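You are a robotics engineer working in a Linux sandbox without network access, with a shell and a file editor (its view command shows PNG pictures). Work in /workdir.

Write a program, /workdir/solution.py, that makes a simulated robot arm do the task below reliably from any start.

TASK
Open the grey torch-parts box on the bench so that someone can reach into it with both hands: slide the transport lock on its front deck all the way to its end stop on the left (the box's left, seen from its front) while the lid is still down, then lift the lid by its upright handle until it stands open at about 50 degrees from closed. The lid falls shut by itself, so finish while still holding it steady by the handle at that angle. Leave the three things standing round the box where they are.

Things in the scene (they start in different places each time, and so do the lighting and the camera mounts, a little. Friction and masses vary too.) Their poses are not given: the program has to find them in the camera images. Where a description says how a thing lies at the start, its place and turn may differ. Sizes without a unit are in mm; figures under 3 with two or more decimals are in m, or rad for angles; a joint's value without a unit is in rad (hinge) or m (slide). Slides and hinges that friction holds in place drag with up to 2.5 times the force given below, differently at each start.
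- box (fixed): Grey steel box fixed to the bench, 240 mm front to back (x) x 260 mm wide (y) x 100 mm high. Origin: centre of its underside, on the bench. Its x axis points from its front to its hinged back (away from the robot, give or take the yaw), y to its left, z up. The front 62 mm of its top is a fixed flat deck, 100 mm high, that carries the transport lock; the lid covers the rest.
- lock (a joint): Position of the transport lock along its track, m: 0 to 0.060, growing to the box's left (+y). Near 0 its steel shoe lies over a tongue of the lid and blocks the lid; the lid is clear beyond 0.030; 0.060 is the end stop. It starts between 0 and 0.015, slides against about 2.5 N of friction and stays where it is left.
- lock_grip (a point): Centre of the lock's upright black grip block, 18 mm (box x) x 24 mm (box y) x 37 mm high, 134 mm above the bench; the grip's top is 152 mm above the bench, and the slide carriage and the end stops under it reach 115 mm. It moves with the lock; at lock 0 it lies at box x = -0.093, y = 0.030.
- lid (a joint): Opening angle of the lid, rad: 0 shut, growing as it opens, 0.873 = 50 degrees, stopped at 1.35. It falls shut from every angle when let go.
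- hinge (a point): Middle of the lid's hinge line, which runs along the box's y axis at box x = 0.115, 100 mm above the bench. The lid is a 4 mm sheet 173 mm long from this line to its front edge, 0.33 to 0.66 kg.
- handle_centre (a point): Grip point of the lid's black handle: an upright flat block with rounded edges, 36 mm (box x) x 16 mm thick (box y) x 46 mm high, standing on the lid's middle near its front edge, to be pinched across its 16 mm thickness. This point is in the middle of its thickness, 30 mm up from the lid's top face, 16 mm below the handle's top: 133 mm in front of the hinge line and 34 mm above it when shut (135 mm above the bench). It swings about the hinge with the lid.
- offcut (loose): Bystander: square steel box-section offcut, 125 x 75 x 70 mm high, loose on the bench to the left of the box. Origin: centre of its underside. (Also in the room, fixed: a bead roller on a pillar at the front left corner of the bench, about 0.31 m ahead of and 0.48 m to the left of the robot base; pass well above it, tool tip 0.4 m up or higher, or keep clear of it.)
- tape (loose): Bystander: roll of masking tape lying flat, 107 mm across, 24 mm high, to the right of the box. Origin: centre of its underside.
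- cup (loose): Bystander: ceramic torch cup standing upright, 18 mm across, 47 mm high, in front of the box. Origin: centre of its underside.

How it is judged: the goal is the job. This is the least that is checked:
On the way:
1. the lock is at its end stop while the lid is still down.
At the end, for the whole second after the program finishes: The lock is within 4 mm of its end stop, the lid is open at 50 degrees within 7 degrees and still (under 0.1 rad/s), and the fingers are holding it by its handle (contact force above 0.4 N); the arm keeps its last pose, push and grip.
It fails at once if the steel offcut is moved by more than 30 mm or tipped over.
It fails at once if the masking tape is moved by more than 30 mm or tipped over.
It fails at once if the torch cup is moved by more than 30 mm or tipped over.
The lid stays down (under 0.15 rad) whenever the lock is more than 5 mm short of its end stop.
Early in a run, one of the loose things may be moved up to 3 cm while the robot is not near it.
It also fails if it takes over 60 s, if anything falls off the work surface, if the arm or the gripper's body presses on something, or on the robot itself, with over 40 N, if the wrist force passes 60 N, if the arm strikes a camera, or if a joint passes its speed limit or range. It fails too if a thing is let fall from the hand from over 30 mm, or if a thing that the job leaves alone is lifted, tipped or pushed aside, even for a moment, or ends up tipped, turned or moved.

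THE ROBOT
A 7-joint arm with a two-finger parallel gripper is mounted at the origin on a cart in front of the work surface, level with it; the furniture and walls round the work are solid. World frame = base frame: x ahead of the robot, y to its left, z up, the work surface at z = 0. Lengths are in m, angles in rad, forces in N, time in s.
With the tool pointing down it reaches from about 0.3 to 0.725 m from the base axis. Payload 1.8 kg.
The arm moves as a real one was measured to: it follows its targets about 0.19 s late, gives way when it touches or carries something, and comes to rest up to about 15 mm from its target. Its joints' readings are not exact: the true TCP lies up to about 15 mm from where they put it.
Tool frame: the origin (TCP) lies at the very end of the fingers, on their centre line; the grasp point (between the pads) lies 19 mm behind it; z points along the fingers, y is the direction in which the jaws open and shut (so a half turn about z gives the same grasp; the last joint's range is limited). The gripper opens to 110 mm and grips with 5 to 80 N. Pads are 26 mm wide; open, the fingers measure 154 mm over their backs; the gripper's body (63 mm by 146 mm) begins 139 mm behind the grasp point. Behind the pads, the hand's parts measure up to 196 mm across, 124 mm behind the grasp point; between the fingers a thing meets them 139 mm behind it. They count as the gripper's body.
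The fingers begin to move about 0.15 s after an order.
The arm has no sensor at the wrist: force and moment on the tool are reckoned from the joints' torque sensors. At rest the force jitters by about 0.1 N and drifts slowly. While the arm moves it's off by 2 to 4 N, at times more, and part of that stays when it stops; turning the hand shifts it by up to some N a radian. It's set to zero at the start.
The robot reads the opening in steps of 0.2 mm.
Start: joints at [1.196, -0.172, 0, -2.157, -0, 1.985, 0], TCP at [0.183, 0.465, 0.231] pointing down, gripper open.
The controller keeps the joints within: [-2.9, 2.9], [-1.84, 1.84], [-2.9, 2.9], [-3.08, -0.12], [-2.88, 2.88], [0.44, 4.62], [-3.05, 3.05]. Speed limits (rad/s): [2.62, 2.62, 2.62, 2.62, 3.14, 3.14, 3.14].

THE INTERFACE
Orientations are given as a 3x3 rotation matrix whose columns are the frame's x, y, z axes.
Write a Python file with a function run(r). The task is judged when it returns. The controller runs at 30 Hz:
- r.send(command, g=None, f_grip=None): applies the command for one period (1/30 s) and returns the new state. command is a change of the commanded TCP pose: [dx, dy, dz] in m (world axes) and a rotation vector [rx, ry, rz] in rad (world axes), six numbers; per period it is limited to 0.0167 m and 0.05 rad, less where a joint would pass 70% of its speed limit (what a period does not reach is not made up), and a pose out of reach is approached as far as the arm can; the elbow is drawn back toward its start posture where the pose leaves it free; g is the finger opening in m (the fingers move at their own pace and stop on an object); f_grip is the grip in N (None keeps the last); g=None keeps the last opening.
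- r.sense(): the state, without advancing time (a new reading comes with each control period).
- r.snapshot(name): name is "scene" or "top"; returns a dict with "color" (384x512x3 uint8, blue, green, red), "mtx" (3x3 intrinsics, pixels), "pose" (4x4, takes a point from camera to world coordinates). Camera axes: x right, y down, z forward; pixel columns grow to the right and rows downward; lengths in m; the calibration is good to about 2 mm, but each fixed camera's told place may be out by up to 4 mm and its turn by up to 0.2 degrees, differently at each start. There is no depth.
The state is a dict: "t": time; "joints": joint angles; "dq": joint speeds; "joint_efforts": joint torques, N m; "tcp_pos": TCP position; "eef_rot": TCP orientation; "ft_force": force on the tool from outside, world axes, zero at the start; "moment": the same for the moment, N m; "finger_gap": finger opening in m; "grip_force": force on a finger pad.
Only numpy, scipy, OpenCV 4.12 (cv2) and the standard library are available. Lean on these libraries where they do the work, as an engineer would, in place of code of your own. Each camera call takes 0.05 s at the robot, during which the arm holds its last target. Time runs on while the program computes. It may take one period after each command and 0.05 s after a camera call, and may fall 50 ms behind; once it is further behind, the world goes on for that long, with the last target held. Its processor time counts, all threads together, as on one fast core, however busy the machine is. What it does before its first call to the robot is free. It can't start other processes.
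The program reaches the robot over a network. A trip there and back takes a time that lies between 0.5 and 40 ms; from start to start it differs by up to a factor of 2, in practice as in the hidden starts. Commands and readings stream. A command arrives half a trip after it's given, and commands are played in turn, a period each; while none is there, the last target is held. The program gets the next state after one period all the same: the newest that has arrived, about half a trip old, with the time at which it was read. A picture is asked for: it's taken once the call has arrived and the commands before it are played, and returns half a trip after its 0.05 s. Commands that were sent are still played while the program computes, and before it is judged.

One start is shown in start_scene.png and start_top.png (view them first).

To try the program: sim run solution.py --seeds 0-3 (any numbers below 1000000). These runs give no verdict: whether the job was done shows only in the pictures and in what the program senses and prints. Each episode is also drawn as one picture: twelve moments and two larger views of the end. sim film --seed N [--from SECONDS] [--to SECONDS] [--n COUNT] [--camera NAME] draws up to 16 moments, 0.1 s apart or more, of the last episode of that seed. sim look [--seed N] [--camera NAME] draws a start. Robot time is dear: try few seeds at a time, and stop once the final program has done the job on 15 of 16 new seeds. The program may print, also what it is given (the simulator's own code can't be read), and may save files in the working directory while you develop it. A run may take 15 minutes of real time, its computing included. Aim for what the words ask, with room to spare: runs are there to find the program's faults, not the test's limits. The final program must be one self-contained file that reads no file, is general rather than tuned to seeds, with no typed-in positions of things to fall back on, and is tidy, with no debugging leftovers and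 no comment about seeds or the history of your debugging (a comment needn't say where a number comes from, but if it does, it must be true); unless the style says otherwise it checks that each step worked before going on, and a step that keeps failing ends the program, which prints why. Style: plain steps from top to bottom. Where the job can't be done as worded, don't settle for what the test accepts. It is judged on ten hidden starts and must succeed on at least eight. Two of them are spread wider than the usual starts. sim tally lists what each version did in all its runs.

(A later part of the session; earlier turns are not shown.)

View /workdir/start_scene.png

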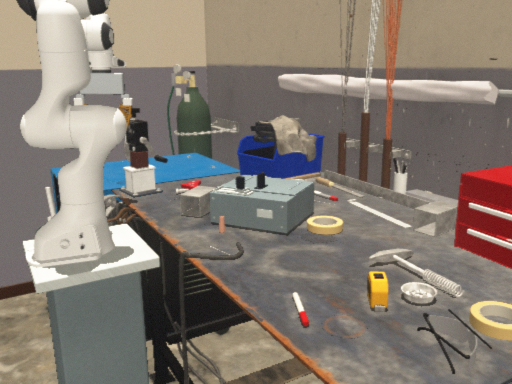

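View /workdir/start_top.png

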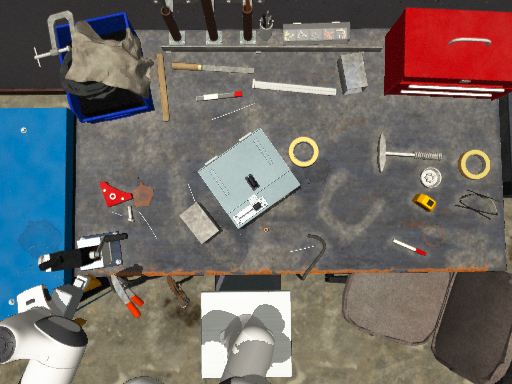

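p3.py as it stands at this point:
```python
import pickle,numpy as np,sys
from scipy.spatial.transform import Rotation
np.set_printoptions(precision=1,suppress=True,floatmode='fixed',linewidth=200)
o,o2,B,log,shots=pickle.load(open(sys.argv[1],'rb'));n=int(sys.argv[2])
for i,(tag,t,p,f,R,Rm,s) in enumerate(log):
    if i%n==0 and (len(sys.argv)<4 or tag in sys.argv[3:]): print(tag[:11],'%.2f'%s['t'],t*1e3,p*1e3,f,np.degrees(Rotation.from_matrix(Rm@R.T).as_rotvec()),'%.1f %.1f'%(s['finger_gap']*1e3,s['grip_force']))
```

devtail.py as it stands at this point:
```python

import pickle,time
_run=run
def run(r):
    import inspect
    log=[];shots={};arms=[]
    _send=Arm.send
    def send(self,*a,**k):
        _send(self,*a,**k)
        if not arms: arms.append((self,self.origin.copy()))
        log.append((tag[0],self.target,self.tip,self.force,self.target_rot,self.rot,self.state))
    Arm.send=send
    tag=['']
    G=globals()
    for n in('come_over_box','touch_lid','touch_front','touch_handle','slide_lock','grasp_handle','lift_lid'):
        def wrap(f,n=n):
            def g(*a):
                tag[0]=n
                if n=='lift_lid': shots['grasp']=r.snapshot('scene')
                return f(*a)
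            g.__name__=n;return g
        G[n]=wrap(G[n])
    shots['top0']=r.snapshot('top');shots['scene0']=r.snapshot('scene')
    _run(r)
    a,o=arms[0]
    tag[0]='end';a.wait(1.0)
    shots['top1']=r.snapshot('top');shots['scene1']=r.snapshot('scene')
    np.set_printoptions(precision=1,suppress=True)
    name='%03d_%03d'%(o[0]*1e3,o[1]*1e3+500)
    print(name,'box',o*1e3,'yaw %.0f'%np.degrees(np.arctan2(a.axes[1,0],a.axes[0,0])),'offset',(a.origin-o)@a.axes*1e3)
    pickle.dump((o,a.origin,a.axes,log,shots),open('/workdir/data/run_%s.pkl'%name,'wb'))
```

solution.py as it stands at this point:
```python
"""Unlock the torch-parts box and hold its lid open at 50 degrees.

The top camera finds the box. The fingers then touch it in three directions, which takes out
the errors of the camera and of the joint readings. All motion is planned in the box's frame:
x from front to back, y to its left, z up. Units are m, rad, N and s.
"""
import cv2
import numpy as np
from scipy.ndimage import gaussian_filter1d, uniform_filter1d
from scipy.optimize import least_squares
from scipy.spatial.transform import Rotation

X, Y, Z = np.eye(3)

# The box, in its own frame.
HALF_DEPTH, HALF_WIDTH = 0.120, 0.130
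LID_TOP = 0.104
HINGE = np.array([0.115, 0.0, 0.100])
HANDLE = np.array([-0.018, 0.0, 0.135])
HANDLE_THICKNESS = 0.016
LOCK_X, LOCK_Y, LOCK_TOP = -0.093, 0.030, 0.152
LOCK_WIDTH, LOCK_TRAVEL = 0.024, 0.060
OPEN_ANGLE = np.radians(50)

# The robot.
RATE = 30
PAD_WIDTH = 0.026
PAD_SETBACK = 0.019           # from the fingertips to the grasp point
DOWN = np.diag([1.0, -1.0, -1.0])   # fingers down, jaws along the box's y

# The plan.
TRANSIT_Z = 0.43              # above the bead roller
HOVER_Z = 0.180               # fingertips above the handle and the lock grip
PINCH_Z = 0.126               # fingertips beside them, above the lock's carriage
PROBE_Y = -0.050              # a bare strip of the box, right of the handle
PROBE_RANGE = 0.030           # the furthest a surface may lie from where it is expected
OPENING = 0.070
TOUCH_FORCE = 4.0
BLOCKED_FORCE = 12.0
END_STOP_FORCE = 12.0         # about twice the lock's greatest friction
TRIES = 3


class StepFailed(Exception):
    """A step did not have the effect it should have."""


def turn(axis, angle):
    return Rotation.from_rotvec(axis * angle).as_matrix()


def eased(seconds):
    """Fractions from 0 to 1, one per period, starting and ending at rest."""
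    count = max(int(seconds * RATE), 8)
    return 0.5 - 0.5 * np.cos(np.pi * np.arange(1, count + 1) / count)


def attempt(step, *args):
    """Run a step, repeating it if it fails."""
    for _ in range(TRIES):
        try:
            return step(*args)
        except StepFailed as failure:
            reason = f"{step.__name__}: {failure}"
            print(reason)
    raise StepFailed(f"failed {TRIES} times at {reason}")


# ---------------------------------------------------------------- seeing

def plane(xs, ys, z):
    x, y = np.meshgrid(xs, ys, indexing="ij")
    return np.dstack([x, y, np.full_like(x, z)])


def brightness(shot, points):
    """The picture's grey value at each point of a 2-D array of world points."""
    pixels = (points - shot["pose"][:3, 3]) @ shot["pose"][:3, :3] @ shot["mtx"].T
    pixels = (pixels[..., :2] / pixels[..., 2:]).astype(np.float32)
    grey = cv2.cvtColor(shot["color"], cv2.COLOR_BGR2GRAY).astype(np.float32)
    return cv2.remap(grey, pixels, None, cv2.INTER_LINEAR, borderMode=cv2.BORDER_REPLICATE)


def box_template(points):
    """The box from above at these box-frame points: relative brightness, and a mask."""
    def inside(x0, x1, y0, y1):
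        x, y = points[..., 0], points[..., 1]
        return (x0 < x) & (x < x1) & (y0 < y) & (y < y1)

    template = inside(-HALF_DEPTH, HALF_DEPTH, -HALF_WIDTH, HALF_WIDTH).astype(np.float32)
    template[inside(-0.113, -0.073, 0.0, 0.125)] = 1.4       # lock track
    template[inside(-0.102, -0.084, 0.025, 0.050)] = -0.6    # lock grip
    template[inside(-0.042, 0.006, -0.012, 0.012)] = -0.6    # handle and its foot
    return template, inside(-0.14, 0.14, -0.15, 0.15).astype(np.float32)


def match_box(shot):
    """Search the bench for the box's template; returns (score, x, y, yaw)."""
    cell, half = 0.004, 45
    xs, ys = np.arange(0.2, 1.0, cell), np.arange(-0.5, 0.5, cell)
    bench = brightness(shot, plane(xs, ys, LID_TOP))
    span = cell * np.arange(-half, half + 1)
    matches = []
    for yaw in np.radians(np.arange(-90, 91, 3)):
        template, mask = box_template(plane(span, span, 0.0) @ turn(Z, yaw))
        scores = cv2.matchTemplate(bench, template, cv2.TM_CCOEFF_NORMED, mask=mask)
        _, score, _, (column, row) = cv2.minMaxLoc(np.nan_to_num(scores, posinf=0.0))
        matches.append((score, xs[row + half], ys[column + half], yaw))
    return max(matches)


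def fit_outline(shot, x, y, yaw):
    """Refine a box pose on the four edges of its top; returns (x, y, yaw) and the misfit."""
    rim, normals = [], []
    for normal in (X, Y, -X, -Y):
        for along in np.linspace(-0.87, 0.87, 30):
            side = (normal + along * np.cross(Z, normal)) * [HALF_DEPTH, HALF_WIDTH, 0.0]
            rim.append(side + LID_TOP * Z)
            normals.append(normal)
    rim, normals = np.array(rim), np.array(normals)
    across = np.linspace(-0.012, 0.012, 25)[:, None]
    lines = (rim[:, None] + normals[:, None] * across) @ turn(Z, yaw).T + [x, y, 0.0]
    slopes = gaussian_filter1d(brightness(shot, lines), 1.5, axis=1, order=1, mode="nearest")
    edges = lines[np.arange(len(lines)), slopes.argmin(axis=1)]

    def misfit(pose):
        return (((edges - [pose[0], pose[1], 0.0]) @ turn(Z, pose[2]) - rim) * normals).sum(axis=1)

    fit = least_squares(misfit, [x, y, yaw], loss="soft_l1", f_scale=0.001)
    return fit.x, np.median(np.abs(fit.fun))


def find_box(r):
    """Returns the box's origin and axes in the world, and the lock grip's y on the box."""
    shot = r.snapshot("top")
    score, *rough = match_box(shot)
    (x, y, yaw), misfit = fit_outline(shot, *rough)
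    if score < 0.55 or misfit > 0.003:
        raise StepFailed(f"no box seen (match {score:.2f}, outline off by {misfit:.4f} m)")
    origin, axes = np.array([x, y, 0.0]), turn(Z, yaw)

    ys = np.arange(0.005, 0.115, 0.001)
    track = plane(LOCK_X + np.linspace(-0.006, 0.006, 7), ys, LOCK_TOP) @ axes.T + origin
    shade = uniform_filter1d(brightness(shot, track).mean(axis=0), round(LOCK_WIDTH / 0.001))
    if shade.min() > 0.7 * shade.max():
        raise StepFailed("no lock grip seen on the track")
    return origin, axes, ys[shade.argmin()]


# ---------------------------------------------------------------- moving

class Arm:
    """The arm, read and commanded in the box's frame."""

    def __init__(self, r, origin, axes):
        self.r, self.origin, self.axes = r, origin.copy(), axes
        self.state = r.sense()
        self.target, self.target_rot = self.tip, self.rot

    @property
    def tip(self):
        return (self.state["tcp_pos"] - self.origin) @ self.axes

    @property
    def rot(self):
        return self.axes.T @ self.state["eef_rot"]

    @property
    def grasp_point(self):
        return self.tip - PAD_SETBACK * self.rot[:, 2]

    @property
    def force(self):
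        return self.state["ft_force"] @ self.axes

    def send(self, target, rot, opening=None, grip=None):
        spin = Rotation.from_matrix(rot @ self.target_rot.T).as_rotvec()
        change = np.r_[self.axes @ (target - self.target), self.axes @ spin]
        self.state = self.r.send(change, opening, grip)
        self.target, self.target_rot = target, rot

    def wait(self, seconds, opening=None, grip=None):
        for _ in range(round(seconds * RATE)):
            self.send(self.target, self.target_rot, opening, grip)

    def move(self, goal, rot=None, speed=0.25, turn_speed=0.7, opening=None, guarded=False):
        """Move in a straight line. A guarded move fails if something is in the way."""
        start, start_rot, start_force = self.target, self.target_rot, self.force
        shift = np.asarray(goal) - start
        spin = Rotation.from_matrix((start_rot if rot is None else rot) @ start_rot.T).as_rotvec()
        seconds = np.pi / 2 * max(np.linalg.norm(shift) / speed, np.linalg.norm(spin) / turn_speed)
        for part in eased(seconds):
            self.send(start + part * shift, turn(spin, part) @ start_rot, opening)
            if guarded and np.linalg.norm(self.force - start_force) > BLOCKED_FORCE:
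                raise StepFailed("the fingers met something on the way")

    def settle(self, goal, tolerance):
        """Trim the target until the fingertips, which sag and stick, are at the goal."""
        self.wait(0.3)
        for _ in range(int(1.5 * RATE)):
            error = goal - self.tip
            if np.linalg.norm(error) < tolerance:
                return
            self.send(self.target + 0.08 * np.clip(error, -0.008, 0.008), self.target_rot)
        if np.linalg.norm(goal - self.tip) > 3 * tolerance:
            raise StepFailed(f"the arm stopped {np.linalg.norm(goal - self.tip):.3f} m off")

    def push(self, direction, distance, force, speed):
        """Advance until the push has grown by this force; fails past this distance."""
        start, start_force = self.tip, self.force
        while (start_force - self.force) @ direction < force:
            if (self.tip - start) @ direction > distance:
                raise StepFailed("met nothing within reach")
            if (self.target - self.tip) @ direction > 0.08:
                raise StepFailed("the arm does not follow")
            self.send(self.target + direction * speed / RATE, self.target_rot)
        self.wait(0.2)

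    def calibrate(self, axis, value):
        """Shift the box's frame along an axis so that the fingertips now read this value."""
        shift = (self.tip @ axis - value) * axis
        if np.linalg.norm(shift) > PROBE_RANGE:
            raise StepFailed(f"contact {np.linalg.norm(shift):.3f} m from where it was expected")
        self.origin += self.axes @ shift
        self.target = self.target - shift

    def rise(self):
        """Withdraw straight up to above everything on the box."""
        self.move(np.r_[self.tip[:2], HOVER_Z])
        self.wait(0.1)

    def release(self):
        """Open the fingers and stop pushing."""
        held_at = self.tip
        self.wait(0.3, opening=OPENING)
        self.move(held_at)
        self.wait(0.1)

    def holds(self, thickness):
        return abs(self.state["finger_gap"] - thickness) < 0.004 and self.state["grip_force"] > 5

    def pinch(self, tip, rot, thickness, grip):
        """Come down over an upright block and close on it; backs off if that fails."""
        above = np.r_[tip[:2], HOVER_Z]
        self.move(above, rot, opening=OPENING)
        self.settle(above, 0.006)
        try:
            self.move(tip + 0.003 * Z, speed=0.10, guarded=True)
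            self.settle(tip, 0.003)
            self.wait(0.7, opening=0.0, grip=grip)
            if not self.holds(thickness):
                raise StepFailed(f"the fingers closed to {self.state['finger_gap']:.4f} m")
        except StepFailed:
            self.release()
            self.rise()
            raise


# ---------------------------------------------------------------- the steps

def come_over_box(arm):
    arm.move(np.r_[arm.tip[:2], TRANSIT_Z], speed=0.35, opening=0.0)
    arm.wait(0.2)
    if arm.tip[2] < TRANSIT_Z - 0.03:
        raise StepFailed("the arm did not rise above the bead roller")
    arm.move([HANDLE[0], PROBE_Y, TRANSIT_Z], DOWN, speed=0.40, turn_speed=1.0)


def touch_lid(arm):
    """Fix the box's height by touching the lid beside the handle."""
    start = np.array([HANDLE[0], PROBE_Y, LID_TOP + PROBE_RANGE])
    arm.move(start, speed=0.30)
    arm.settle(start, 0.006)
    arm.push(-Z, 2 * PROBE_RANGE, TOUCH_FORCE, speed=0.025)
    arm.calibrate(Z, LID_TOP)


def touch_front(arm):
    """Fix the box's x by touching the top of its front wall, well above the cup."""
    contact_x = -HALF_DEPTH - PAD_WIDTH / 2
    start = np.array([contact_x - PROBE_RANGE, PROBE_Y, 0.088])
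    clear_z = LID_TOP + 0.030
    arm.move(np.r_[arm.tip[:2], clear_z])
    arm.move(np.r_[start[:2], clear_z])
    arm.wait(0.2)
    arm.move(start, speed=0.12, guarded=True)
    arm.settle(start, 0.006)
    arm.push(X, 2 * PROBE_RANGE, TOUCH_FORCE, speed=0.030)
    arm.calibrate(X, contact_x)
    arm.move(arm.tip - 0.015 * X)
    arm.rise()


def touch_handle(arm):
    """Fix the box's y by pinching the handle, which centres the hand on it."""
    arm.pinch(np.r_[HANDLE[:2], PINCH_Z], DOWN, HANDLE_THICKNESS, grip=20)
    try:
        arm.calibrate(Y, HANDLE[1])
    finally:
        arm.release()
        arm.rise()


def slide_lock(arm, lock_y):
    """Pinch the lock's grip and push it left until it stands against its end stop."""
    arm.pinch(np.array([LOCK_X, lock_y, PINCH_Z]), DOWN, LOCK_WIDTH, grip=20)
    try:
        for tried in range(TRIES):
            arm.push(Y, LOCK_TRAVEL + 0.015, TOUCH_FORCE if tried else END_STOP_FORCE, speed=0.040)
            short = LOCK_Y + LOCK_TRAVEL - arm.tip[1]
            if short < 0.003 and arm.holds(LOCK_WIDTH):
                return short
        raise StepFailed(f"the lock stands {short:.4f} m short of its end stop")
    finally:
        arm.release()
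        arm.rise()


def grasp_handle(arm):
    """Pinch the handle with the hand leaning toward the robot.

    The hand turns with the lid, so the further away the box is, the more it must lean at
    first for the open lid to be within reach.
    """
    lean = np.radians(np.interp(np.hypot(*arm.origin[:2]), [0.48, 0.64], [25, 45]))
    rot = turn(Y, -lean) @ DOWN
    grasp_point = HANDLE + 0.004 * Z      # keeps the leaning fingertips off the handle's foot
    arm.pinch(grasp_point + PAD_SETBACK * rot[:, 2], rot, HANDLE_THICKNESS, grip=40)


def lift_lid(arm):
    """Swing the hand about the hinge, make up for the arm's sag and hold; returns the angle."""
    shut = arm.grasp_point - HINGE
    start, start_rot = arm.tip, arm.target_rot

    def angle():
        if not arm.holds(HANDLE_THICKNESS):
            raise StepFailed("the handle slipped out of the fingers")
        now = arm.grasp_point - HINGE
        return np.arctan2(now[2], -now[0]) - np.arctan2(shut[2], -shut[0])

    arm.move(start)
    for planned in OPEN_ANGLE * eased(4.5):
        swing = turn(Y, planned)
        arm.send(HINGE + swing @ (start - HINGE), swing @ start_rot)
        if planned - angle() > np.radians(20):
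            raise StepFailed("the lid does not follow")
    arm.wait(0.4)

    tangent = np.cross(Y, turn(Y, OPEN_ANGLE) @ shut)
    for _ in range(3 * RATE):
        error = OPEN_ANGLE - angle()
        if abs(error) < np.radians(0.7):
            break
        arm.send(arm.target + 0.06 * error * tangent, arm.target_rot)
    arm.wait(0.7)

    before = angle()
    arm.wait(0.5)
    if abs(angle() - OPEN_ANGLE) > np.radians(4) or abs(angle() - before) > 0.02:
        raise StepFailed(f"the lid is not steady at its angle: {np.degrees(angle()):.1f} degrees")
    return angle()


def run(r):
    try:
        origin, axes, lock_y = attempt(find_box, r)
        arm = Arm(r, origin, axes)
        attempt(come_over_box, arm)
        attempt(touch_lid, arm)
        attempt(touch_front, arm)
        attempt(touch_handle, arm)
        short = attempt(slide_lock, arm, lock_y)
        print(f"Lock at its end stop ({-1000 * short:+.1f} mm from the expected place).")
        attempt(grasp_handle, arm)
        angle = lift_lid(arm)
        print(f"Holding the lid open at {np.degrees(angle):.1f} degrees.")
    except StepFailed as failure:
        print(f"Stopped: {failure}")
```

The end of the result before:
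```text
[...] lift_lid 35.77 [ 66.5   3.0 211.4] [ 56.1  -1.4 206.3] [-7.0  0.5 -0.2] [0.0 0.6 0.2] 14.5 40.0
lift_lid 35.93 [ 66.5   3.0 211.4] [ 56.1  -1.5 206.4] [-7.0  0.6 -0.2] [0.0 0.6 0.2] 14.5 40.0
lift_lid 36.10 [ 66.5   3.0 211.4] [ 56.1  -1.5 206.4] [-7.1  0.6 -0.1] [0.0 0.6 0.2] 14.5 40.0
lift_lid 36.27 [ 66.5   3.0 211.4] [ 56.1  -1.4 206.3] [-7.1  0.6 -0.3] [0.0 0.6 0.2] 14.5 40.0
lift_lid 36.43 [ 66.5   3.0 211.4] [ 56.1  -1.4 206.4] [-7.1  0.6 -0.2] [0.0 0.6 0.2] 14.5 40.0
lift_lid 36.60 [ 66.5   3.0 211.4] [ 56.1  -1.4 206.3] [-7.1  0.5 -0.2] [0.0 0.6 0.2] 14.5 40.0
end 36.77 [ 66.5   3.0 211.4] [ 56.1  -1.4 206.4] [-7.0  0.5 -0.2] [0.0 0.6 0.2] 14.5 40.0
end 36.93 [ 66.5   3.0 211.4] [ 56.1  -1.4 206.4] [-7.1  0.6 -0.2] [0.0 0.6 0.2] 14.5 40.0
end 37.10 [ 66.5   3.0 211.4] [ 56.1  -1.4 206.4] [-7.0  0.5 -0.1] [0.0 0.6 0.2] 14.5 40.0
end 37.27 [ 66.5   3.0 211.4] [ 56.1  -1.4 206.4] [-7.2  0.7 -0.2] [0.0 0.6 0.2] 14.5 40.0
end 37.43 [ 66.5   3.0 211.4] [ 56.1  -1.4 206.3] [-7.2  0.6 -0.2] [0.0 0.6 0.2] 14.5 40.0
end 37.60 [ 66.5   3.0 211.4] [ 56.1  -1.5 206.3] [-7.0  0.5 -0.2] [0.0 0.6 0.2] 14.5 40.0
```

```bash
cd /workdir; python3 - <<'E'
s=open('solution.py').read()
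def rep(a,b,new):
    global s
    i=s.index(a);j=s.index(b,i);s=s[:i]+new+s[j:]
def sub(a,b):
    global s
    assert s.count(a)==1,a
    s=s.replace(a,b)
sub("TRIES = 3","MAX_PUSH = 25.0\nTRIES = 3")
sub("speed=0.25, turn_speed=0.7","speed=0.25, turn_speed=0.5")
rep("    def push(","    def calibrate",'''    def push(self, direction, distance, force, speed):
        """Advance until the fingertips stand still against this force."""
        start_force, progress = self.force, [self.tip @ direction]
        while progress[-1] - progress[0] < distance:
            self.send(self.target + direction * speed / RATE, self.target_rot)
            progress.append(self.tip @ direction)
            resistance = (start_force - self.force) @ direction
            if resistance > force and np.ptp(progress[-6:]) < 0.001:
                return
            if resistance > MAX_PUSH or (self.target - self.tip) @ direction > 0.08:
                self.relax()
                raise StepFailed("no firm contact, yet the arm does not follow")
        raise StepFailed("met nothing within reach")

    def relax(self):
        """Bring the target to where the fingertips are, so that the arm stops pushing."""
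        self.move(self.tip, speed=0.15)
        self.wait(0.2)

''')
rep("    def rise(","    def holds",'''    def let_go(self):
        """Open the fingers and withdraw straight up."""
        self.relax()
        self.wait(0.3, opening=OPENING)
        self.move(np.r_[self.target[:2], HOVER_Z])
        self.wait(0.1)

''')
sub('''            self.wait(0.7, opening=0.0, grip=grip)
''','''            for opening in np.linspace(OPENING, thickness, 20):
                self.send(self.target, self.target_rot, opening, grip)
            self.wait(0.5, opening=0.0)
''')
sub('''            self.release()
            self.rise()
            raise''','''            self.let_go()
            raise''')
rep("def touch_front","def grasp_handle",'''def touch_front(arm):
    """Fix the box's x by touching the top of its front wall, well above the cup."""
    contact_x = -HALF_DEPTH - PAD_WIDTH / 2
    start = np.array([contact_x - PROBE_RANGE, PROBE_Y, 0.088])
    clear_z = LID_TOP + 0.035
    arm.move(np.r_[arm.tip[:2], clear_z])
    arm.move(np.r_[start[:2], clear_z])
    arm.wait(0.2)
    arm.move(start, speed=0.12, guarded=True)
    arm.settle(start, 0.006)
    arm.push(X, 2 * PROBE_RANGE, TOUCH_FORCE, speed=0.030)
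    arm.calibrate(X, contact_x)
    arm.move(arm.tip - 0.020 * X)
    arm.move(np.r_[arm.target[:2], HOVER_Z])


def touch_handle(arm):
    """Fix the box's y by pinching the handle, which centres the hand on it."""
    arm.pinch(np.r_[HANDLE[:2], PINCH_Z], DOWN, HANDLE_THICKNESS, grip=20)
    try:
        arm.calibrate(Y, HANDLE[1])
    finally:
        arm.let_go()


def grasp_lock(arm, lock_y):
    arm.pinch(np.array([LOCK_X, lock_y, PINCH_Z]), DOWN, LOCK_WIDTH, grip=20)


def slide_lock(arm):
    """Push the lock left against its end stop; returns its position along the track."""
    arm.push(Y, LOCK_TRAVEL + 0.015, END_STOP_FORCE, speed=0.040)
    position = arm.tip[1] - LOCK_Y
    arm.move(arm.tip + 0.005 * Y, speed=0.15)     # ease off without drawing the lock back
    if not arm.holds(LOCK_WIDTH):
        raise StepFailed("the lock's grip slipped out of the fingers")
    if position < LOCK_TRAVEL - 0.003:
        raise StepFailed(f"the lock stuck at {position:.4f} m")
    return position


''')
s=s[:s.index("def lift_lid")]+'''def lid_angle(arm, shut):
    """How far the grasp point has swung about the hinge from its place when the lid was shut."""
    if not arm.holds(HANDLE_THICKNESS):
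        raise StepFailed("the handle slipped out of the fingers")
    now, then = arm.grasp_point - HINGE, shut - HINGE
    return np.arctan2(now[2], -now[0]) - np.arctan2(then[2], -then[0])


def lift_lid(arm, shut):
    """Swing the hand about the hinge."""
    arm.relax()
    start, start_rot = arm.target, arm.target_rot
    for planned in OPEN_ANGLE * eased(4.5):
        swing = turn(Y, planned)
        arm.send(HINGE + swing @ (start - HINGE), swing @ start_rot)
        if planned - lid_angle(arm, shut) > np.radians(20):
            arm.relax()
            raise StepFailed("the lid does not follow the hand")
    arm.wait(0.4)


def hold_lid(arm, shut):
    """Make up for the arm's sag along the handle's arc and come to rest; returns the angle."""
    tangent = np.cross(Y, turn(Y, OPEN_ANGLE) @ (shut - HINGE))
    for _ in range(2 * RATE):
        error = OPEN_ANGLE - lid_angle(arm, shut)
        if abs(error) < np.radians(0.7):
            break
        arm.send(arm.target + 0.06 * error * tangent, arm.target_rot)
    arm.wait(0.5)
    before = lid_angle(arm, shut)
    arm.wait(0.5)
    angle = lid_angle(arm, shut)
    if abs(angle - OPEN_ANGLE) > np.radians(3):
        raise StepFailed(f"the lid stands at {np.degrees(angle):.1f} degrees")
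    if abs(angle - before) > 0.01:
        raise StepFailed("the lid is still moving")
    return angle


def run(r):
    try:
        origin, axes, lock_y = attempt(find_box, r)
        arm = Arm(r, origin, axes)
        attempt(come_over_box, arm)

        attempt(touch_lid, arm)
        attempt(touch_front, arm)
        attempt(touch_handle, arm)

        attempt(grasp_lock, arm, lock_y)
        position = attempt(slide_lock, arm)
        arm.let_go()
        print(f"The lock is at its end stop, {1000 * position:.1f} mm along its track.")

        attempt(grasp_handle, arm)
        shut = arm.grasp_point
        lift_lid(arm, shut)
        angle = attempt(hold_lid, arm, shut)
        print(f"Holding the lid open at {np.degrees(angle):.1f} degrees.")
    except StepFailed as failure:
        print(f"Stopped: {failure}")
'''
open('solution.py','w').write(s)
E
sed -i "s/'slide_lock','grasp_handle','lift_lid')/'grasp_lock','slide_lock','grasp_handle','lift_lid','hold_lid')/" devtail.py
cat > chk.py <<'E'
import pickle,sys,numpy as np,cv2
from solution import *
rows=[]
def proj(sh,P):
    p=(P-sh['pose'][:3,3])@sh['pose'][:3,:3]@sh['mtx'].T;return p[...,:2]/p[...,2:]
for f in sys.argv[1:]:
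    o,o2,B,log,sh=pickle.load(open(f,'rb'))
    k=np.arange(.27,-.27,-.0012)
    t=[cv2.cvtColor(brightness(sh[n],plane(k,k,z)@B.T+o).astype(np.uint8),8) for n,z in(('top1',.152),)]
    q=lambda x,y:(round((.27-y)/.0012),round((.27-x)/.0012))
    cv2.rectangle(t[0],q(-.084,.102),q(-.102,.078),(0,0,255))
    for n in('grasp','scene1'):
        s=sh[n];c=proj(s,o+[0,0,.13]).astype(int);x0,y0=c[0]-62,c[1]-56;K=4
        im=cv2.resize(s['color'][y0:y0+113,x0:x0+124],None,fx=K,fy=K,interpolation=cv2.INTER_CUBIC)[:450]
        im=(255*(im/255.)**.7).astype(np.uint8)
        def pt(P): return tuple(np.round((proj(s,B@P+o)-[x0,y0]+.5)*K).astype(int).tolist())
        if n=='scene1':
            for a,col in((43,(0,0,255)),(50,(0,255,0)),(57,(0,0,255))):
                for y in(-.13,.13): cv2.circle(im,pt(HINGE+turn(Y,np.radians(a))@[-.173,y,.002]),2,col,-1)
            for P in([-.12,-.13,.1],[.12,-.13,.1],[-.12,.13,.1]): cv2.circle(im,pt(np.array(P)),2,(0,255,255),-1)
        t.append(im)
    im=cv2.hconcat([x[:450] for x in t]);cv2.putText(im,f[9:16],(5,20),0,.7,(0,255,255),2);rows.append(im)
cv2.imwrite('z.png',cv2.vconcat(rows))
E
rm data/run_*; cat solution.py devtail.py > dev.py; sim run dev.py --seeds 2-5; python3 chk.py data/run_*
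```

View /workdir/z.png

```text
seed 2: ran (41.04 s, 0.3 s of it while the program computed)
  peaks (forces smoothed over 0.04 s; joint_speed as a share of its limit): {'wrist_N': 12.96, 'joint_speed': 0.36}
  printed:
    The lock is at its end stop, 62.3 mm along its track.
    Holding the lid open at 49.5 degrees.
    549_548 box [549.1  48.8   0. ] yaw 1 offset [ 4.9 -5.3  5.4]
seed 3: ran (41.33 s, 0.29 s of it while the program computed)
  peaks (forces smoothed over 0.04 s; joint_speed as a share of its limit): {'wrist_N': 14.08, 'joint_speed': 0.54}
  printed:
    The lock is at its end stop, 62.4 mm along its track.
    Holding the lid open at 49.5 degrees.
    590_512 box [590.3  12.6   0. ] yaw 8 offset [ 7.9 -2.6  5.6]
seed 4: ran (40.92 s, 0.28 s of it while the program computed)
  peaks (forces smoothed over 0.04 s; joint_speed as a share of its limit): {'wrist_N': 12.42, 'joint_speed': 0.36}
  printed:
    The lock is at its end stop, 62.2 mm along its track.
    Holding the lid open at 49.5 degrees.
    539_552 box [539.7  52.1   0. ] yaw 3 offset [12.  -5.4  5.4]
seed 5: ran (41.02 s, 0.24 s of it while the program computed)
  peaks (forces smoothed over 0.04 s; joint_speed as a share of its limit): {'wrist_N': 14.26, 'joint_speed': 0.36}
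  printed:
    The lock is at its end stop, 62.1 mm along its track.
    Holding the lid open at 49.5 degrees.
    537_534 box [537.1  34.3   0. ] yaw 2 offset [ 8.6 -4.5  5.3]
seed 2 drawn, picture: /workdir/pics/film_15_2.png
seed 3 drawn, picture: /workdir/pics/film_15_3.png
seed 4 drawn, picture: /workdir/pics/film_15_4.png
seed 5 drawn, picture: /workdir/pics/film_15_5.png
4 run
```

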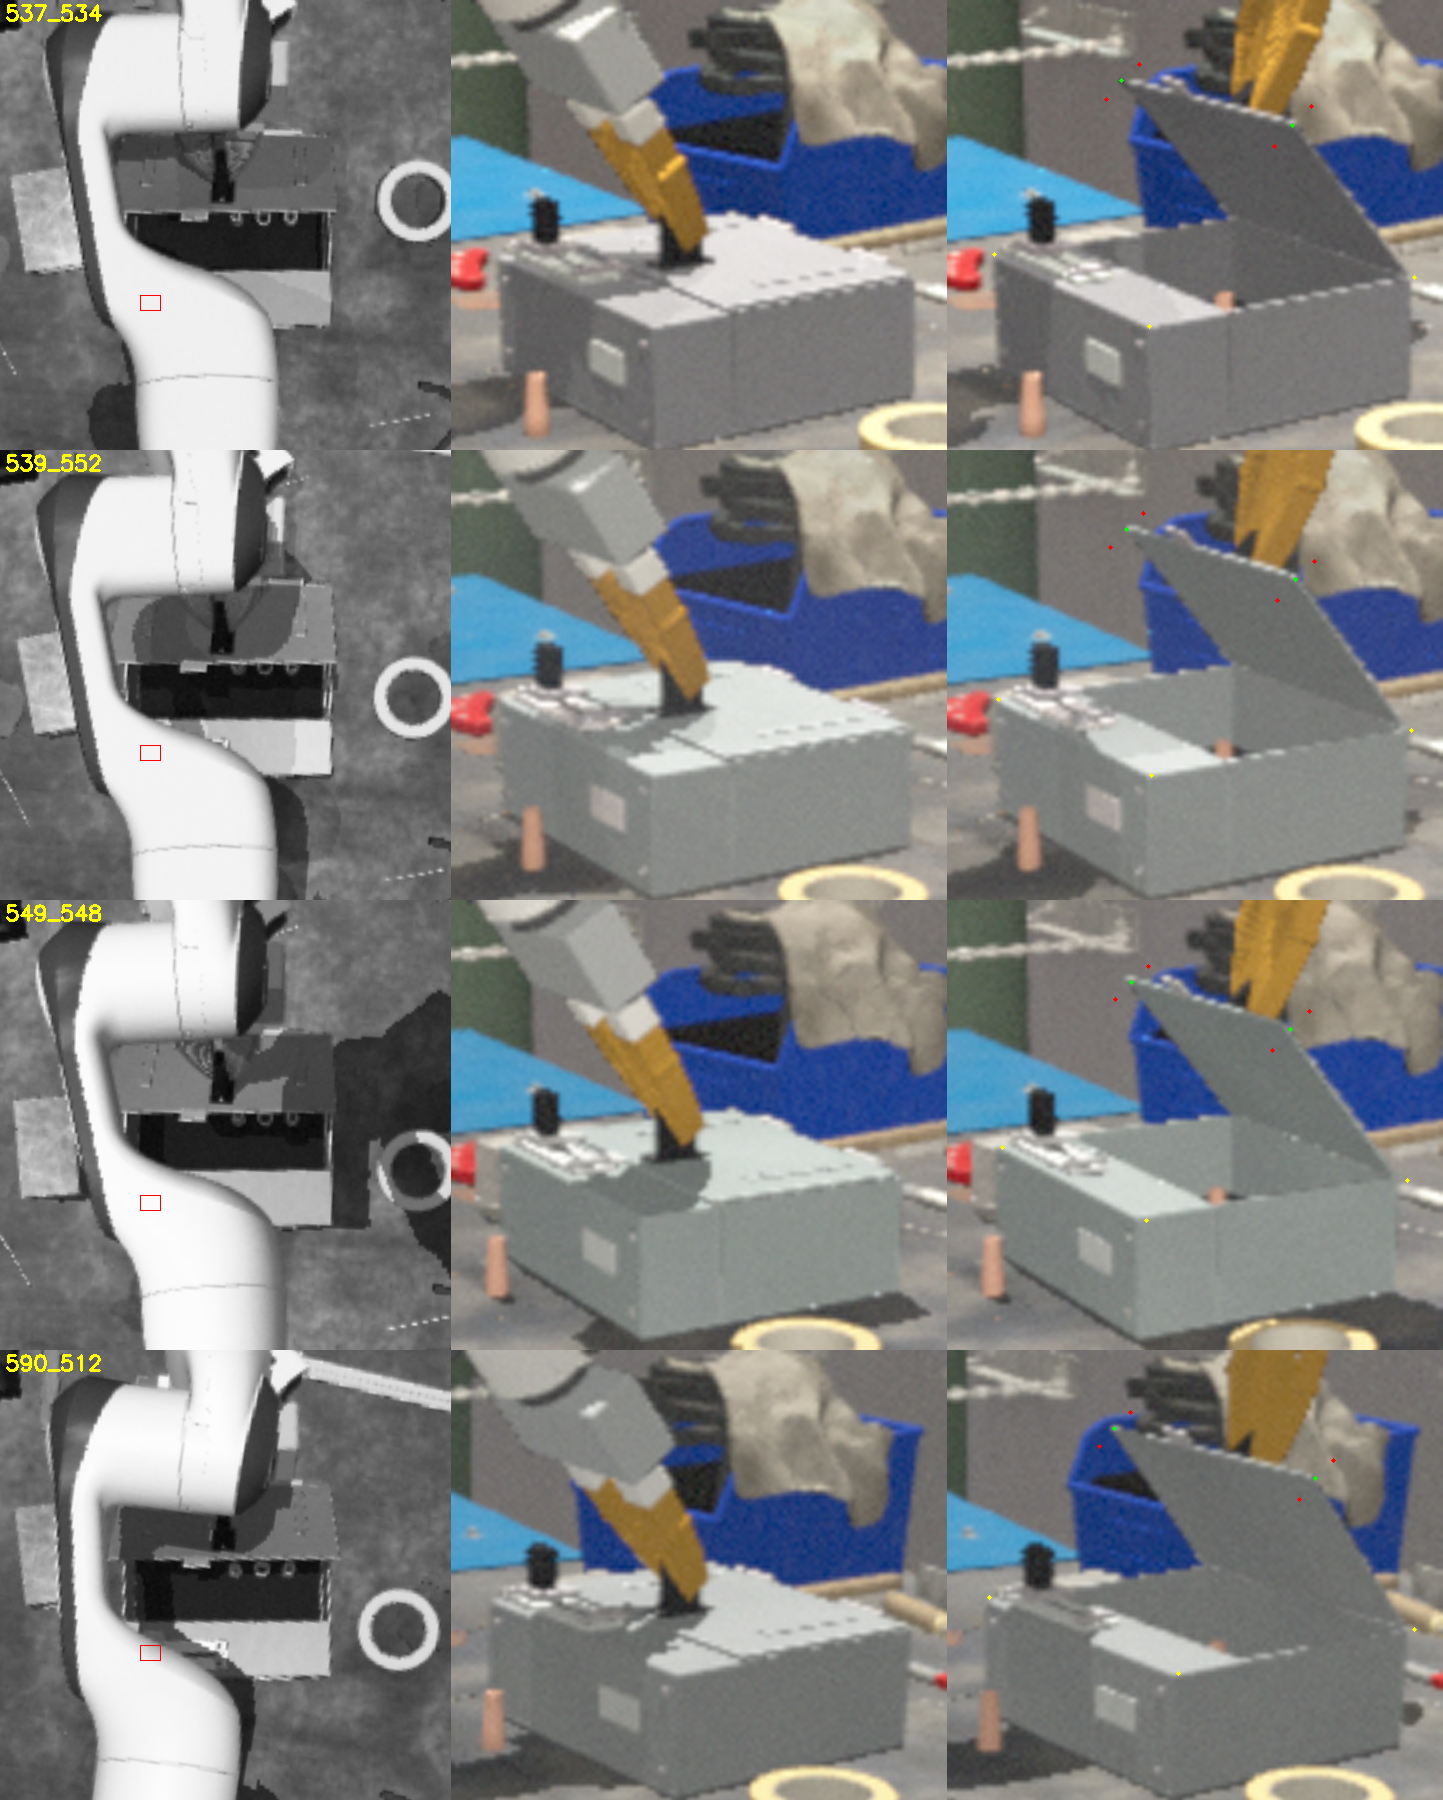

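```bash
cd /workdir; python3 p3.py data/run_590_512.pkl 3 slide_lock | tail -26; python3 p3.py data/run_590_512.pkl 4 touch_front touch_handle| tail -55
cat > lockchk.py <<'E'
import pickle,sys
from solution import *
def proj(sh,P):
    p=(P-sh['pose'][:3,3])@sh['pose'][:3,:3]@sh['mtx'].T;return p[...,:2]/p[...,2:]
for f in sys.argv[1:]:
    o,o2,B,log,sh=pickle.load(open(f,'rb'))
    def col(s,P):
        u,v=proj(s,B@P+o);g=s['color'].max(2).astype(float);v=int(round(v));u0=int(round(u))
        w=np.clip((75-g[v-1:v+2,u0-9:u0+10])/30,0,1).sum(0);return (w@np.arange(u0-9,u0+10))/w.sum()-u
    h=col(sh['scene0'],HANDLE);P=np.array([LOCK_X,.09,.136]);e=col(sh['scene1'],P)
    k=(proj(sh['scene1'],B@(P+.001*Y)+o)-proj(sh['scene1'],B@P+o))[0]
    print(f,'lock %.1f mm  (%.2f px/mm)'%(60+(e-h)/k,k), 'maxlift y back',)
E
python3 lockchk.py data/run_*
```

```text
slide_lock 22.65 [-88.2  89.9 125.9] [-93.6  66.6 125.6] [-5.4 -7.2  5.0] [-0.7  0.7  0.7] 22.3 20.0
slide_lock 22.75 [-88.2  93.9 125.9] [-93.6  70.6 125.6] [-4.7 -6.8  4.9] [-0.7  0.7  0.7] 22.3 20.0
slide_lock 22.85 [-88.2  97.9 125.9] [-93.6  74.6 125.6] [-4.1 -6.4  4.2] [-0.7  0.7  0.7] 22.3 20.0
slide_lock 22.95 [-88.2 101.9 125.9] [-93.6  78.6 125.6] [-2.6 -6.5  4.0] [-0.7  0.7  0.7] 22.3 20.0
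slide_lock 23.05 [-88.2 105.9 125.9] [-93.7  82.5 125.6] [-1.1 -6.9  2.9] [-0.7  0.7  0.7] 22.3 20.0
slide_lock 23.15 [-88.2 109.9 125.9] [-93.8  86.4 125.6] [ 0.0 -6.4  1.8] [-0.7  0.7  0.7] 22.0 20.0
slide_lock 23.25 [-88.2 113.9 125.9] [-93.8  90.2 125.7] [ 0.6 -6.2  1.0] [-0.8  0.6  0.7] 22.0 20.0
slide_lock 23.35 [-88.2 117.9 125.9] [-93.8  92.0 125.7] [  1.1 -10.1   0.5] [-0.9  0.6  0.7] 22.3 20.0
slide_lock 23.45 [-88.2 121.9 125.9] [-93.8  92.1 125.7] [  1.0 -11.2   0.1] [-0.9  0.6  0.5] 22.3 20.0
slide_lock 23.55 [-88.2 125.9 125.9] [-93.7  92.2 125.7] [  1.2 -12.5   0.0] [-1.0  0.6  0.5] 22.3 20.0
slide_lock 23.65 [-88.2 129.9 125.9] [-93.7  92.3 125.7] [  1.4 -13.9  -0.3] [-1.2  0.6  0.4] 22.3 20.0
slide_lock 23.75 [-88.7 128.0 125.9] [-93.7  92.5 125.8] [  1.3 -15.3  -0.6] [-1.5  0.5  0.4] 22.3 20.0
slide_lock 23.85 [-90.9 114.3 125.8] [-93.6  92.5 125.8] [  1.0 -15.1  -0.6] [-1.7  0.5  0.4] 22.3 20.0
slide_lock 23.95 [-93.2 100.6 125.7] [-93.6  91.9 125.8] [ 0.4 -8.9  0.2] [-1.7  0.5  0.3] 22.3 20.0
slide_lock 24.05 [-93.7  97.2 125.7] [-93.6  91.4 125.8] [ 0.1 -3.6  0.9] [-1.7  0.5  0.2] 22.3 20.0
slide_lock 24.15 [-93.7  94.5 125.8] [-93.7  91.3 125.7] [-0.3 -1.9  1.3] [-1.4  0.5 -0.1] 22.3 20.0
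slide_lock 24.25 [-93.6  91.8 125.8] [-93.7  91.2 125.7] [-0.6 -0.9  1.4] [-1.2  0.6 -0.2] 22.3 20.0
slide_lock 24.35 [-93.6  91.5 125.8] [-93.7  91.1 125.7] [-0.5  0.2  1.3] [-1.0  0.6 -0.2] 22.3 20.0
slide_lock 24.45 [-93.6  91.5 125.8] [-93.7  91.1 125.7] [-0.5  0.2  1.1] [-0.9  0.6 -0.2] 22.3 20.0
slide_lock 24.55 [-93.6  91.5 125.8] [-93.7  91.1 125.7] [-0.6  0.2  1.2] [-0.9  0.6 -0.2] 22.3 20.0
slide_lock 24.65 [-93.6  91.5 125.8] [-93.7  91.1 125.7] [-0.4  0.2  1.2] [-0.9  0.6 -0.2] 22.3 20.0
slide_lock 24.75 [-93.6  91.5 125.8] [-93.9  90.4 125.5] [ 0.8 -1.2 -0.8] [-0.9  0.6 -0.3] 45.0 0.0
slide_lock 24.85 [-93.6  91.5 131.0] [-94.3  88.9 125.1] [ 0.6 -1.2 -1.1] [-0.8  0.7 -0.5] 66.8 0.0
slide_lock 24.95 [-93.6  91.5 152.9] [-94.4  87.9 125.0] [ 0.9 -1.0 -1.0] [-0.8  0.7 -0.6] 69.7 0.0
slide_lock 25.05 [-93.6  91.5 174.8] [-93.4  87.6 127.3] [ 0.6 -0.5 -2.8] [-0.8  0.5 -0.6] 69.9 0.0
slide_lock 25.15 [-93.6  91.5 180.0] [-92.2  87.5 138.2] [ 0.1 -1.1 -2.9] [-0.9  0.3 -0.6] 69.9 0.0
touch_front 10.42 [-138.0  -50.0   88.0] [-153.0  -48.4   88.2] [-1.5 -1.7 -1.5] [-0.2  0.3 -0.3] 0.5 0.0
touch_front 10.55 [-134.0  -50.0   88.0] [-148.9  -48.9   88.0] [-1.4 -1.4 -1.3] [-0.3  0.3 -0.2] 0.5 0.0
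touch_front 10.68 [-130.0  -50.0   88.0] [-144.8  -49.4   87.9] [-1.2 -1.6 -1.7] [-0.4  0.3 -0.1] 0.5 0.0
touch_front 10.82 [-126.0  -50.0   88.0] [-140.6  -49.9   87.8] [-1.0 -1.7 -1.3] [-0.5  0.2  0.0] 0.5 0.0
touch_front 10.95 [-122.0  -50.0   88.0] [-136.3  -50.3   87.7] [-1.1 -1.4 -1.3] [-0.5  0.2  0.1] 0.5 0.0
touch_front 11.08 [-118.0  -50.0   88.0] [-132.1  -50.7   87.7] [-0.7 -1.5 -1.3] [-0.6  0.1  0.3] 0.5 0.0
touch_front 11.22 [-114.0  -50.0   88.0] [-127.9  -51.2   87.6] [-0.8 -1.9 -1.2] [-0.7  0.1  0.4] 0.5 0.0
touch_front 11.35 [-110.0  -50.0   88.0] [-125.2  -51.4   87.1] [-4.6 -1.4  0.6] [-0.7  0.2  0.4] 0.5 2.1
touch_front 11.48 [-116.3  -50.1   87.9] [-133.0  -51.5   86.0] [-5.9 -1.5  0.8] [-0.6  0.4  0.4] 0.5 2.5
touch_front 11.62 [-141.2  -51.1   86.7] [-133.1  -51.7   85.8] [-5.2 -1.2  1.1] [-0.6  0.7  0.4] 0.5 2.4
touch_front 11.75 [-153.0  -51.5   87.0] [-135.3  -52.3   84.6] [ 0.7 -1.5 -1.4] [-0.6  0.9  0.3] 0.5 0.0
touch_front 11.88 [-153.0  -51.5  104.8] [-145.2  -53.6   81.7] [-0.3 -1.8 -2.5] [-0.4  1.3 -0.2] 0.5 0.0
touch_front 12.02 [-153.0  -51.5  137.4] [-149.0  -54.8   86.1] [-0.5 -1.6 -3.9] [-0.4  1.0 -0.5] 0.5 0.0
touch_front 12.15 [-153.0  -51.5  167.8] [-149.8  -54.6  104.9] [-0.2 -1.7 -4.1] [-0.4  0.7 -0.5] 0.5 0.0
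touch_front 12.28 [-153.0  -51.5  180.0] [-149.2  -54.3  137.1] [ 0.5 -1.9 -1.5] [-0.5  0.3 -0.5] 0.5 0.0
touch_handl 12.42 [-145.8  -48.8  180.0] [-147.9  -54.3  167.2] [-0.1 -2.6  0.8] [-0.6 -0.5 -0.5] 0.5 0.0
touch_handl 12.55 [-125.8  -41.1  180.0] [-146.8  -53.4  180.0] [-1.6 -1.8 -0.6] [-0.8 -1.0 -0.4] 23.5 0.0
touch_handl 12.68 [-97.2 -30.2 180.0] [-140.4  -49.7  181.4] [-2.1 -2.5 -1.7] [-0.9 -1.1  0.2] 64.9 0.0
touch_handl 12.82 [-66.1 -18.4 180.0] [-123.2  -42.1  181.8] [-2.6 -1.9 -1.0] [-1.0 -1.2  0.7] 69.7 0.0
touch_handl 12.95 [-39.2  -8.1 180.0] [-95.0 -31.3 182.6] [-0.3 -2.1 -1.8] [-1.1 -1.5  0.9] 69.9 0.0
touch_handl 13.08 [-22.1  -1.6 180.0] [-64.7 -18.7 182.0] [-0.5 -1.3 -1.6] [-1.1 -1.5  1.0] 69.9 0.0
touch_handl 13.22 [-18.0   0.0 180.0] [-39.7  -8.2 179.6] [ 0.5 -1.7 -1.0] [-0.9 -1.4  1.1] 69.9 0.0
touch_handl 13.35 [-18.0   0.0 180.0] [-24.9  -3.2 176.3] [ 0.3 -1.4 -1.9] [-0.7 -1.1  1.1] 69.9 0.0
touch_handl 13.48 [-18.0   0.0 180.0] [-20.0  -3.1 174.3] [ 0.0 -1.9 -1.7] [-0.6 -0.8  1.0] 69.9 0.0
touch_handl 13.62 [-17.5   1.0 181.8] [-19.3  -3.2 174.7] [-0.4 -1.5 -1.9] [-0.6 -0.7  1.0] 69.9 0.0
touch_handl 13.75 [-17.4   1.2 180.4] [-18.9  -3.2 176.3] [-0.4 -1.6 -1.8] [-0.6 -0.7  1.0] 69.9 0.0
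touch_handl 13.88 [-17.5   1.0 172.6] [-18.5  -3.3 177.4] [-0.1 -1.4 -1.7] [-0.6 -0.7  1.0] 69.9 0.0
touch_handl 14.02 [-17.6   0.7 160.6] [-18.9  -3.2 175.8] [ 0.2 -1.3 -0.7] [-0.6 -0.5  1.0] 69.9 0.0
touch_handl 14.15 [-17.8   0.4 147.4] [-20.5  -2.9 169.6] [-0.3 -1.0 -0.4] [-0.5  0.0  1.0] 69.9 0.0
touch_handl 14.28 [-17.9   0.2 136.2] [-21.2  -2.6 157.9] [ 0.1 -1.5 -1.0] [-0.4  0.4  1.0] 69.9 0.0
touch_handl 14.42 [-18.0   0.0 129.8] [-21.5  -2.7 143.9] [ 0.3 -2.5 -1.3] [-0.3  0.6  1.0] 69.9 0.0
touch_handl 14.55 [-18.0   0.0 129.0] [-21.9  -2.8 132.7] [-0.7 -1.4 -1.8] [-0.3  0.8  0.9] 69.9 0.0
touch_handl 14.68 [-18.0   0.0 129.0] [-22.0  -2.8 127.6] [-1.1 -1.2 -1.9] [-0.2  0.9  0.9] 69.9 0.0
touch_handl 14.82 [-17.7   0.2 128.9] [-21.6  -2.9 127.3] [-1.3 -1.3 -1.6] [-0.3  0.8  0.9] 69.9 0.0
touch_handl 14.95 [-16.6   1.2 128.5] [-21.3  -2.9 127.4] [-1.2 -1.3 -1.4] [-0.3  0.8  0.9] 69.9 0.0
touch_handl 15.08 [-15.6   2.0 128.0] [-21.1  -2.4 127.4] [-1.6 -1.6 -1.5] [-0.3  0.8  1.0] 69.9 0.0
touch_handl 15.22 [-14.6   2.7 127.6] [-20.7  -1.3 127.4] [-1.3 -1.8 -1.5] [-0.3  0.7  1.0] 69.9 0.0
touch_handl 15.35 [-14.0   3.0 127.2] [-20.4  -0.3 127.5] [-1.3 -1.7 -1.5] [-0.3  0.7  1.0] 69.9 0.0
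touch_handl 15.48 [-14.0   3.0 127.2] [-20.1   0.3 127.5] [-1.2 -1.9 -1.7] [-0.3  0.7  1.0] 69.9 0.0
touch_handl 15.62 [-14.0   3.0 127.2] [-20.1   0.4 127.5] [-1.1 -1.9 -1.5] [-0.3  0.7  1.0] 64.5 0.0
touch_handl 15.75 [-14.0   3.0 127.2] [-20.1   0.2 127.5] [-0.8 -2.0 -1.6] [-0.3  0.7  1.0] 53.3 0.0
touch_handl 15.88 [-14.0   3.0 127.2] [-20.1   0.0 127.4] [-0.9 -2.0 -1.5] [-0.3  0.7  1.0] 41.9 0.0
touch_handl 16.02 [-14.0   3.0 127.2] [-20.1  -0.0 127.5] [-0.9 -2.0 -1.5] [-0.4  0.7  1.0] 30.8 0.0
touch_handl 16.15 [-14.0   3.0 127.2] [-20.1  -0.3 127.5] [-1.1 -8.1 -2.1] [-0.4  0.7  1.0] 19.4 4.3
touch_handl 16.28 [-14.0   3.0 127.2] [-20.1  -2.5 127.4] [-1.3 -3.4 -0.2] [-0.3  0.6  0.7] 14.5 20.0
touch_handl 16.42 [-14.0   3.0 127.2] [-20.1  -2.6 127.4] [-1.4 -2.8 -0.2] [-0.3  0.6  0.7] 14.5 20.0
touch_handl 16.55 [-14.9   4.7 127.2] [-20.1   0.0 127.3] [-1.3 -2.9 -0.1] [-0.3  0.6  0.7] 14.5 20.0
touch_handl 16.68 [-19.2   0.8 127.3] [-20.1  -0.1 127.4] [-1.2 -2.1 -0.2] [-0.3  0.6  0.6] 14.5 20.0
touch_handl 16.82 [-20.1   0.0 127.3] [-20.1  -0.2 127.4] [-1.1 -0.4  0.0] [-0.3  0.6  0.6] 14.5 20.0
touch_handl 16.95 [-20.1   0.0 127.3] [-20.2  -0.2 127.3] [-1.0 -0.2  0.1] [-0.4  0.6  0.6] 14.5 20.0
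touch_handl 17.08 [-20.1   0.0 127.3] [-20.2  -0.3 127.3] [-0.9 -0.2  0.0] [-0.4  0.6  0.6] 14.5 20.0
touch_handl 17.22 [-20.1   0.0 127.3] [-20.5  -0.8 127.1] [-0.4 -1.3 -0.9] [-0.4  0.7  0.6] 37.4 0.0
touch_handl 17.35 [-20.1   0.0 140.5] [-21.4  -2.5 126.5] [-0.5 -1.2 -0.9] [-0.4  0.7  0.4] 67.5 0.0
touch_handl 17.48 [-20.1   0.0 173.8] [-21.0  -3.2 127.6] [-1.0 -1.2 -2.5] [-0.4  0.6  0.4] 69.9 0.0
touch_handl 17.62 [-20.1   0.0 180.0] [-18.7  -3.6 141.9] [-0.1 -1.5 -2.7] [-0.5  0.3  0.3] 69.9 0.0
data/run_537_534.pkl lock 58.9 mm  (-0.14 px/mm) maxlift y back
data/run_539_552.pkl lock 57.8 mm  (-0.14 px/mm) maxlift y back
data/run_549_548.pkl lock 61.7 mm  (-0.13 px/mm) maxlift y back
data/run_590_512.pkl lock 59.4 mm  (-0.17 px/mm) maxlift y back
```

```bash
cd /workdir; python3 - <<'E'
s=open('solution.py').read()
a='''    position = arm.tip[1] - LOCK_Y
    arm.move(arm.tip + 0.005 * Y, speed=0.15)     # ease off without drawing the lock back
'''
b='''    arm.move(arm.tip + 0.005 * Y, speed=0.15)     # ease off without drawing the lock back
    arm.wait(0.2)
    position = arm.tip[1] - LOCK_Y
'''
assert a in s
s=s.replace(a,b).replace("LOCK_TRAVEL - 0.003","LOCK_TRAVEL - 0.002")
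open('solution.py','w').write(s)
E
time (for s in $(seq 100 147); do p=$(sim look --seed $s --camera top | awk '{print $2}'); mv $p data/look_$s.png; done)
cat > scan.py <<'E'
import glob,pickle
from solution import *
d=pickle.load(open(sorted(glob.glob('data/cap*'))[3],'rb'))['top']
for f in sorted(glob.glob('data/look_*')):
    sh=dict(d,color=cv2.imread(f));sc,*r=match_box(sh);p,m=fit_outline(sh,*r)
    class R: snapshot=lambda s,n:sh
    try: l=find_box(R())[2]
    except StepFailed as e: l=-1
    print(f[10:13],'%.2f %.4f'%(sc,m),p[:2].round(3),'%.0f'%np.degrees(p[2]),'%.3f'%l)
E
python3 scan.py
```

```text
100 0.88 0.0007 [0.534 0.155] -13 0.028
101 0.89 0.0017 [ 0.571 -0.042] -18 0.038
102 0.85 0.0009 [0.577 0.049] -16 0.040
103 0.89 0.0014 [ 0.477 -0.15 ] -16 0.032
104 0.89 0.0016 [ 0.5   -0.024] -24 0.040
105 0.91 0.0010 [0.551 0.015] -18 0.033
106 0.70 0.0011 [ 0.536 -0.074] 5 0.043
107 0.87 0.0010 [ 0.527 -0.019] 4 0.045
108 0.86 0.0011 [ 0.513 -0.038] -8 0.044
109 0.87 0.0019 [0.489 0.107] -10 0.030
110 0.86 0.0011 [0.542 0.079] 24 0.032
111 0.62 0.0017 [ 0.5   -0.014] -4 0.033
112 0.85 0.0009 [0.575 0.038] -17 0.030
113 0.90 0.0021 [ 0.506 -0.171] -18 0.042
114 0.87 0.0008 [ 0.475 -0.206] 5 0.033
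115 0.88 0.0009 [ 0.558 -0.036] 11 0.034
116 0.87 0.0016 [0.548 0.129] 31 0.040
117 0.83 0.0016 [0.615 0.012] -17 0.042
118 0.88 0.0014 [0.524 0.09 ] -20 0.041
119 0.86 0.0008 [0.533 0.029] -16 0.042
120 0.90 0.0010 [ 0.55  -0.169] -18 0.036
121 0.83 0.0021 [0.583 0.052] 9 0.039
122 0.89 0.0008 [ 0.571 -0.129] -19 0.034
123 0.86 0.0007 [ 0.539 -0.04 ] -22 0.041
124 0.89 0.0009 [ 0.505 -0.024] 1 0.044
125 0.89 0.0007 [ 0.541 -0.035] -24 0.040
126 0.87 0.0014 [0.601 0.021] 16 0.039
127 0.88 0.0008 [0.533 0.019] 25 0.041
128 0.90 0.0008 [ 0.549 -0.072] -22 0.037
129 0.88 0.0013 [ 0.499 -0.036] 15 0.043
130 0.87 0.0012 [ 0.513 -0.128] -5 0.042
131 0.87 0.0017 [0.536 0.075] 9 0.031
132 0.85 0.0009 [0.599 0.046] 17 0.035
133 0.88 0.0011 [ 0.573 -0.068] -14 0.035
134 0.88 0.0012 [0.496 0.021] -2 0.037
135 0.78 0.0018 [ 0.506 -0.141] 13 0.035
136 0.90 0.0017 [ 0.561 -0.092] -22 0.040
137 0.82 0.0008 [ 0.559 -0.12 ] -1 0.030
138 0.90 0.0005 [0.542 0.049] 25 0.034
139 0.87 0.0010 [ 0.491 -0.047] -18 0.045
140 0.83 0.0025 [0.547 0.172] -19 0.033
141 0.83 0.0018 [0.516 0.061] -26 0.030
142 0.88 0.0009 [ 0.546 -0.141] -12 0.045
143 0.89 0.0016 [0.524 0.089] 21 0.036
144 0.86 0.0010 [ 0.485 -0.171] -34 0.031
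145 0.88 0.0014 [ 0.579 -0.136] -17 0.032
146 0.85 0.0020 [ 0.569 -0.078] -21 0.032
147 0.88 0.0011 [0.569 0.146] -5 0.029

real	2m45.835s
user	0m1.966s
sys	0m0.572s
```

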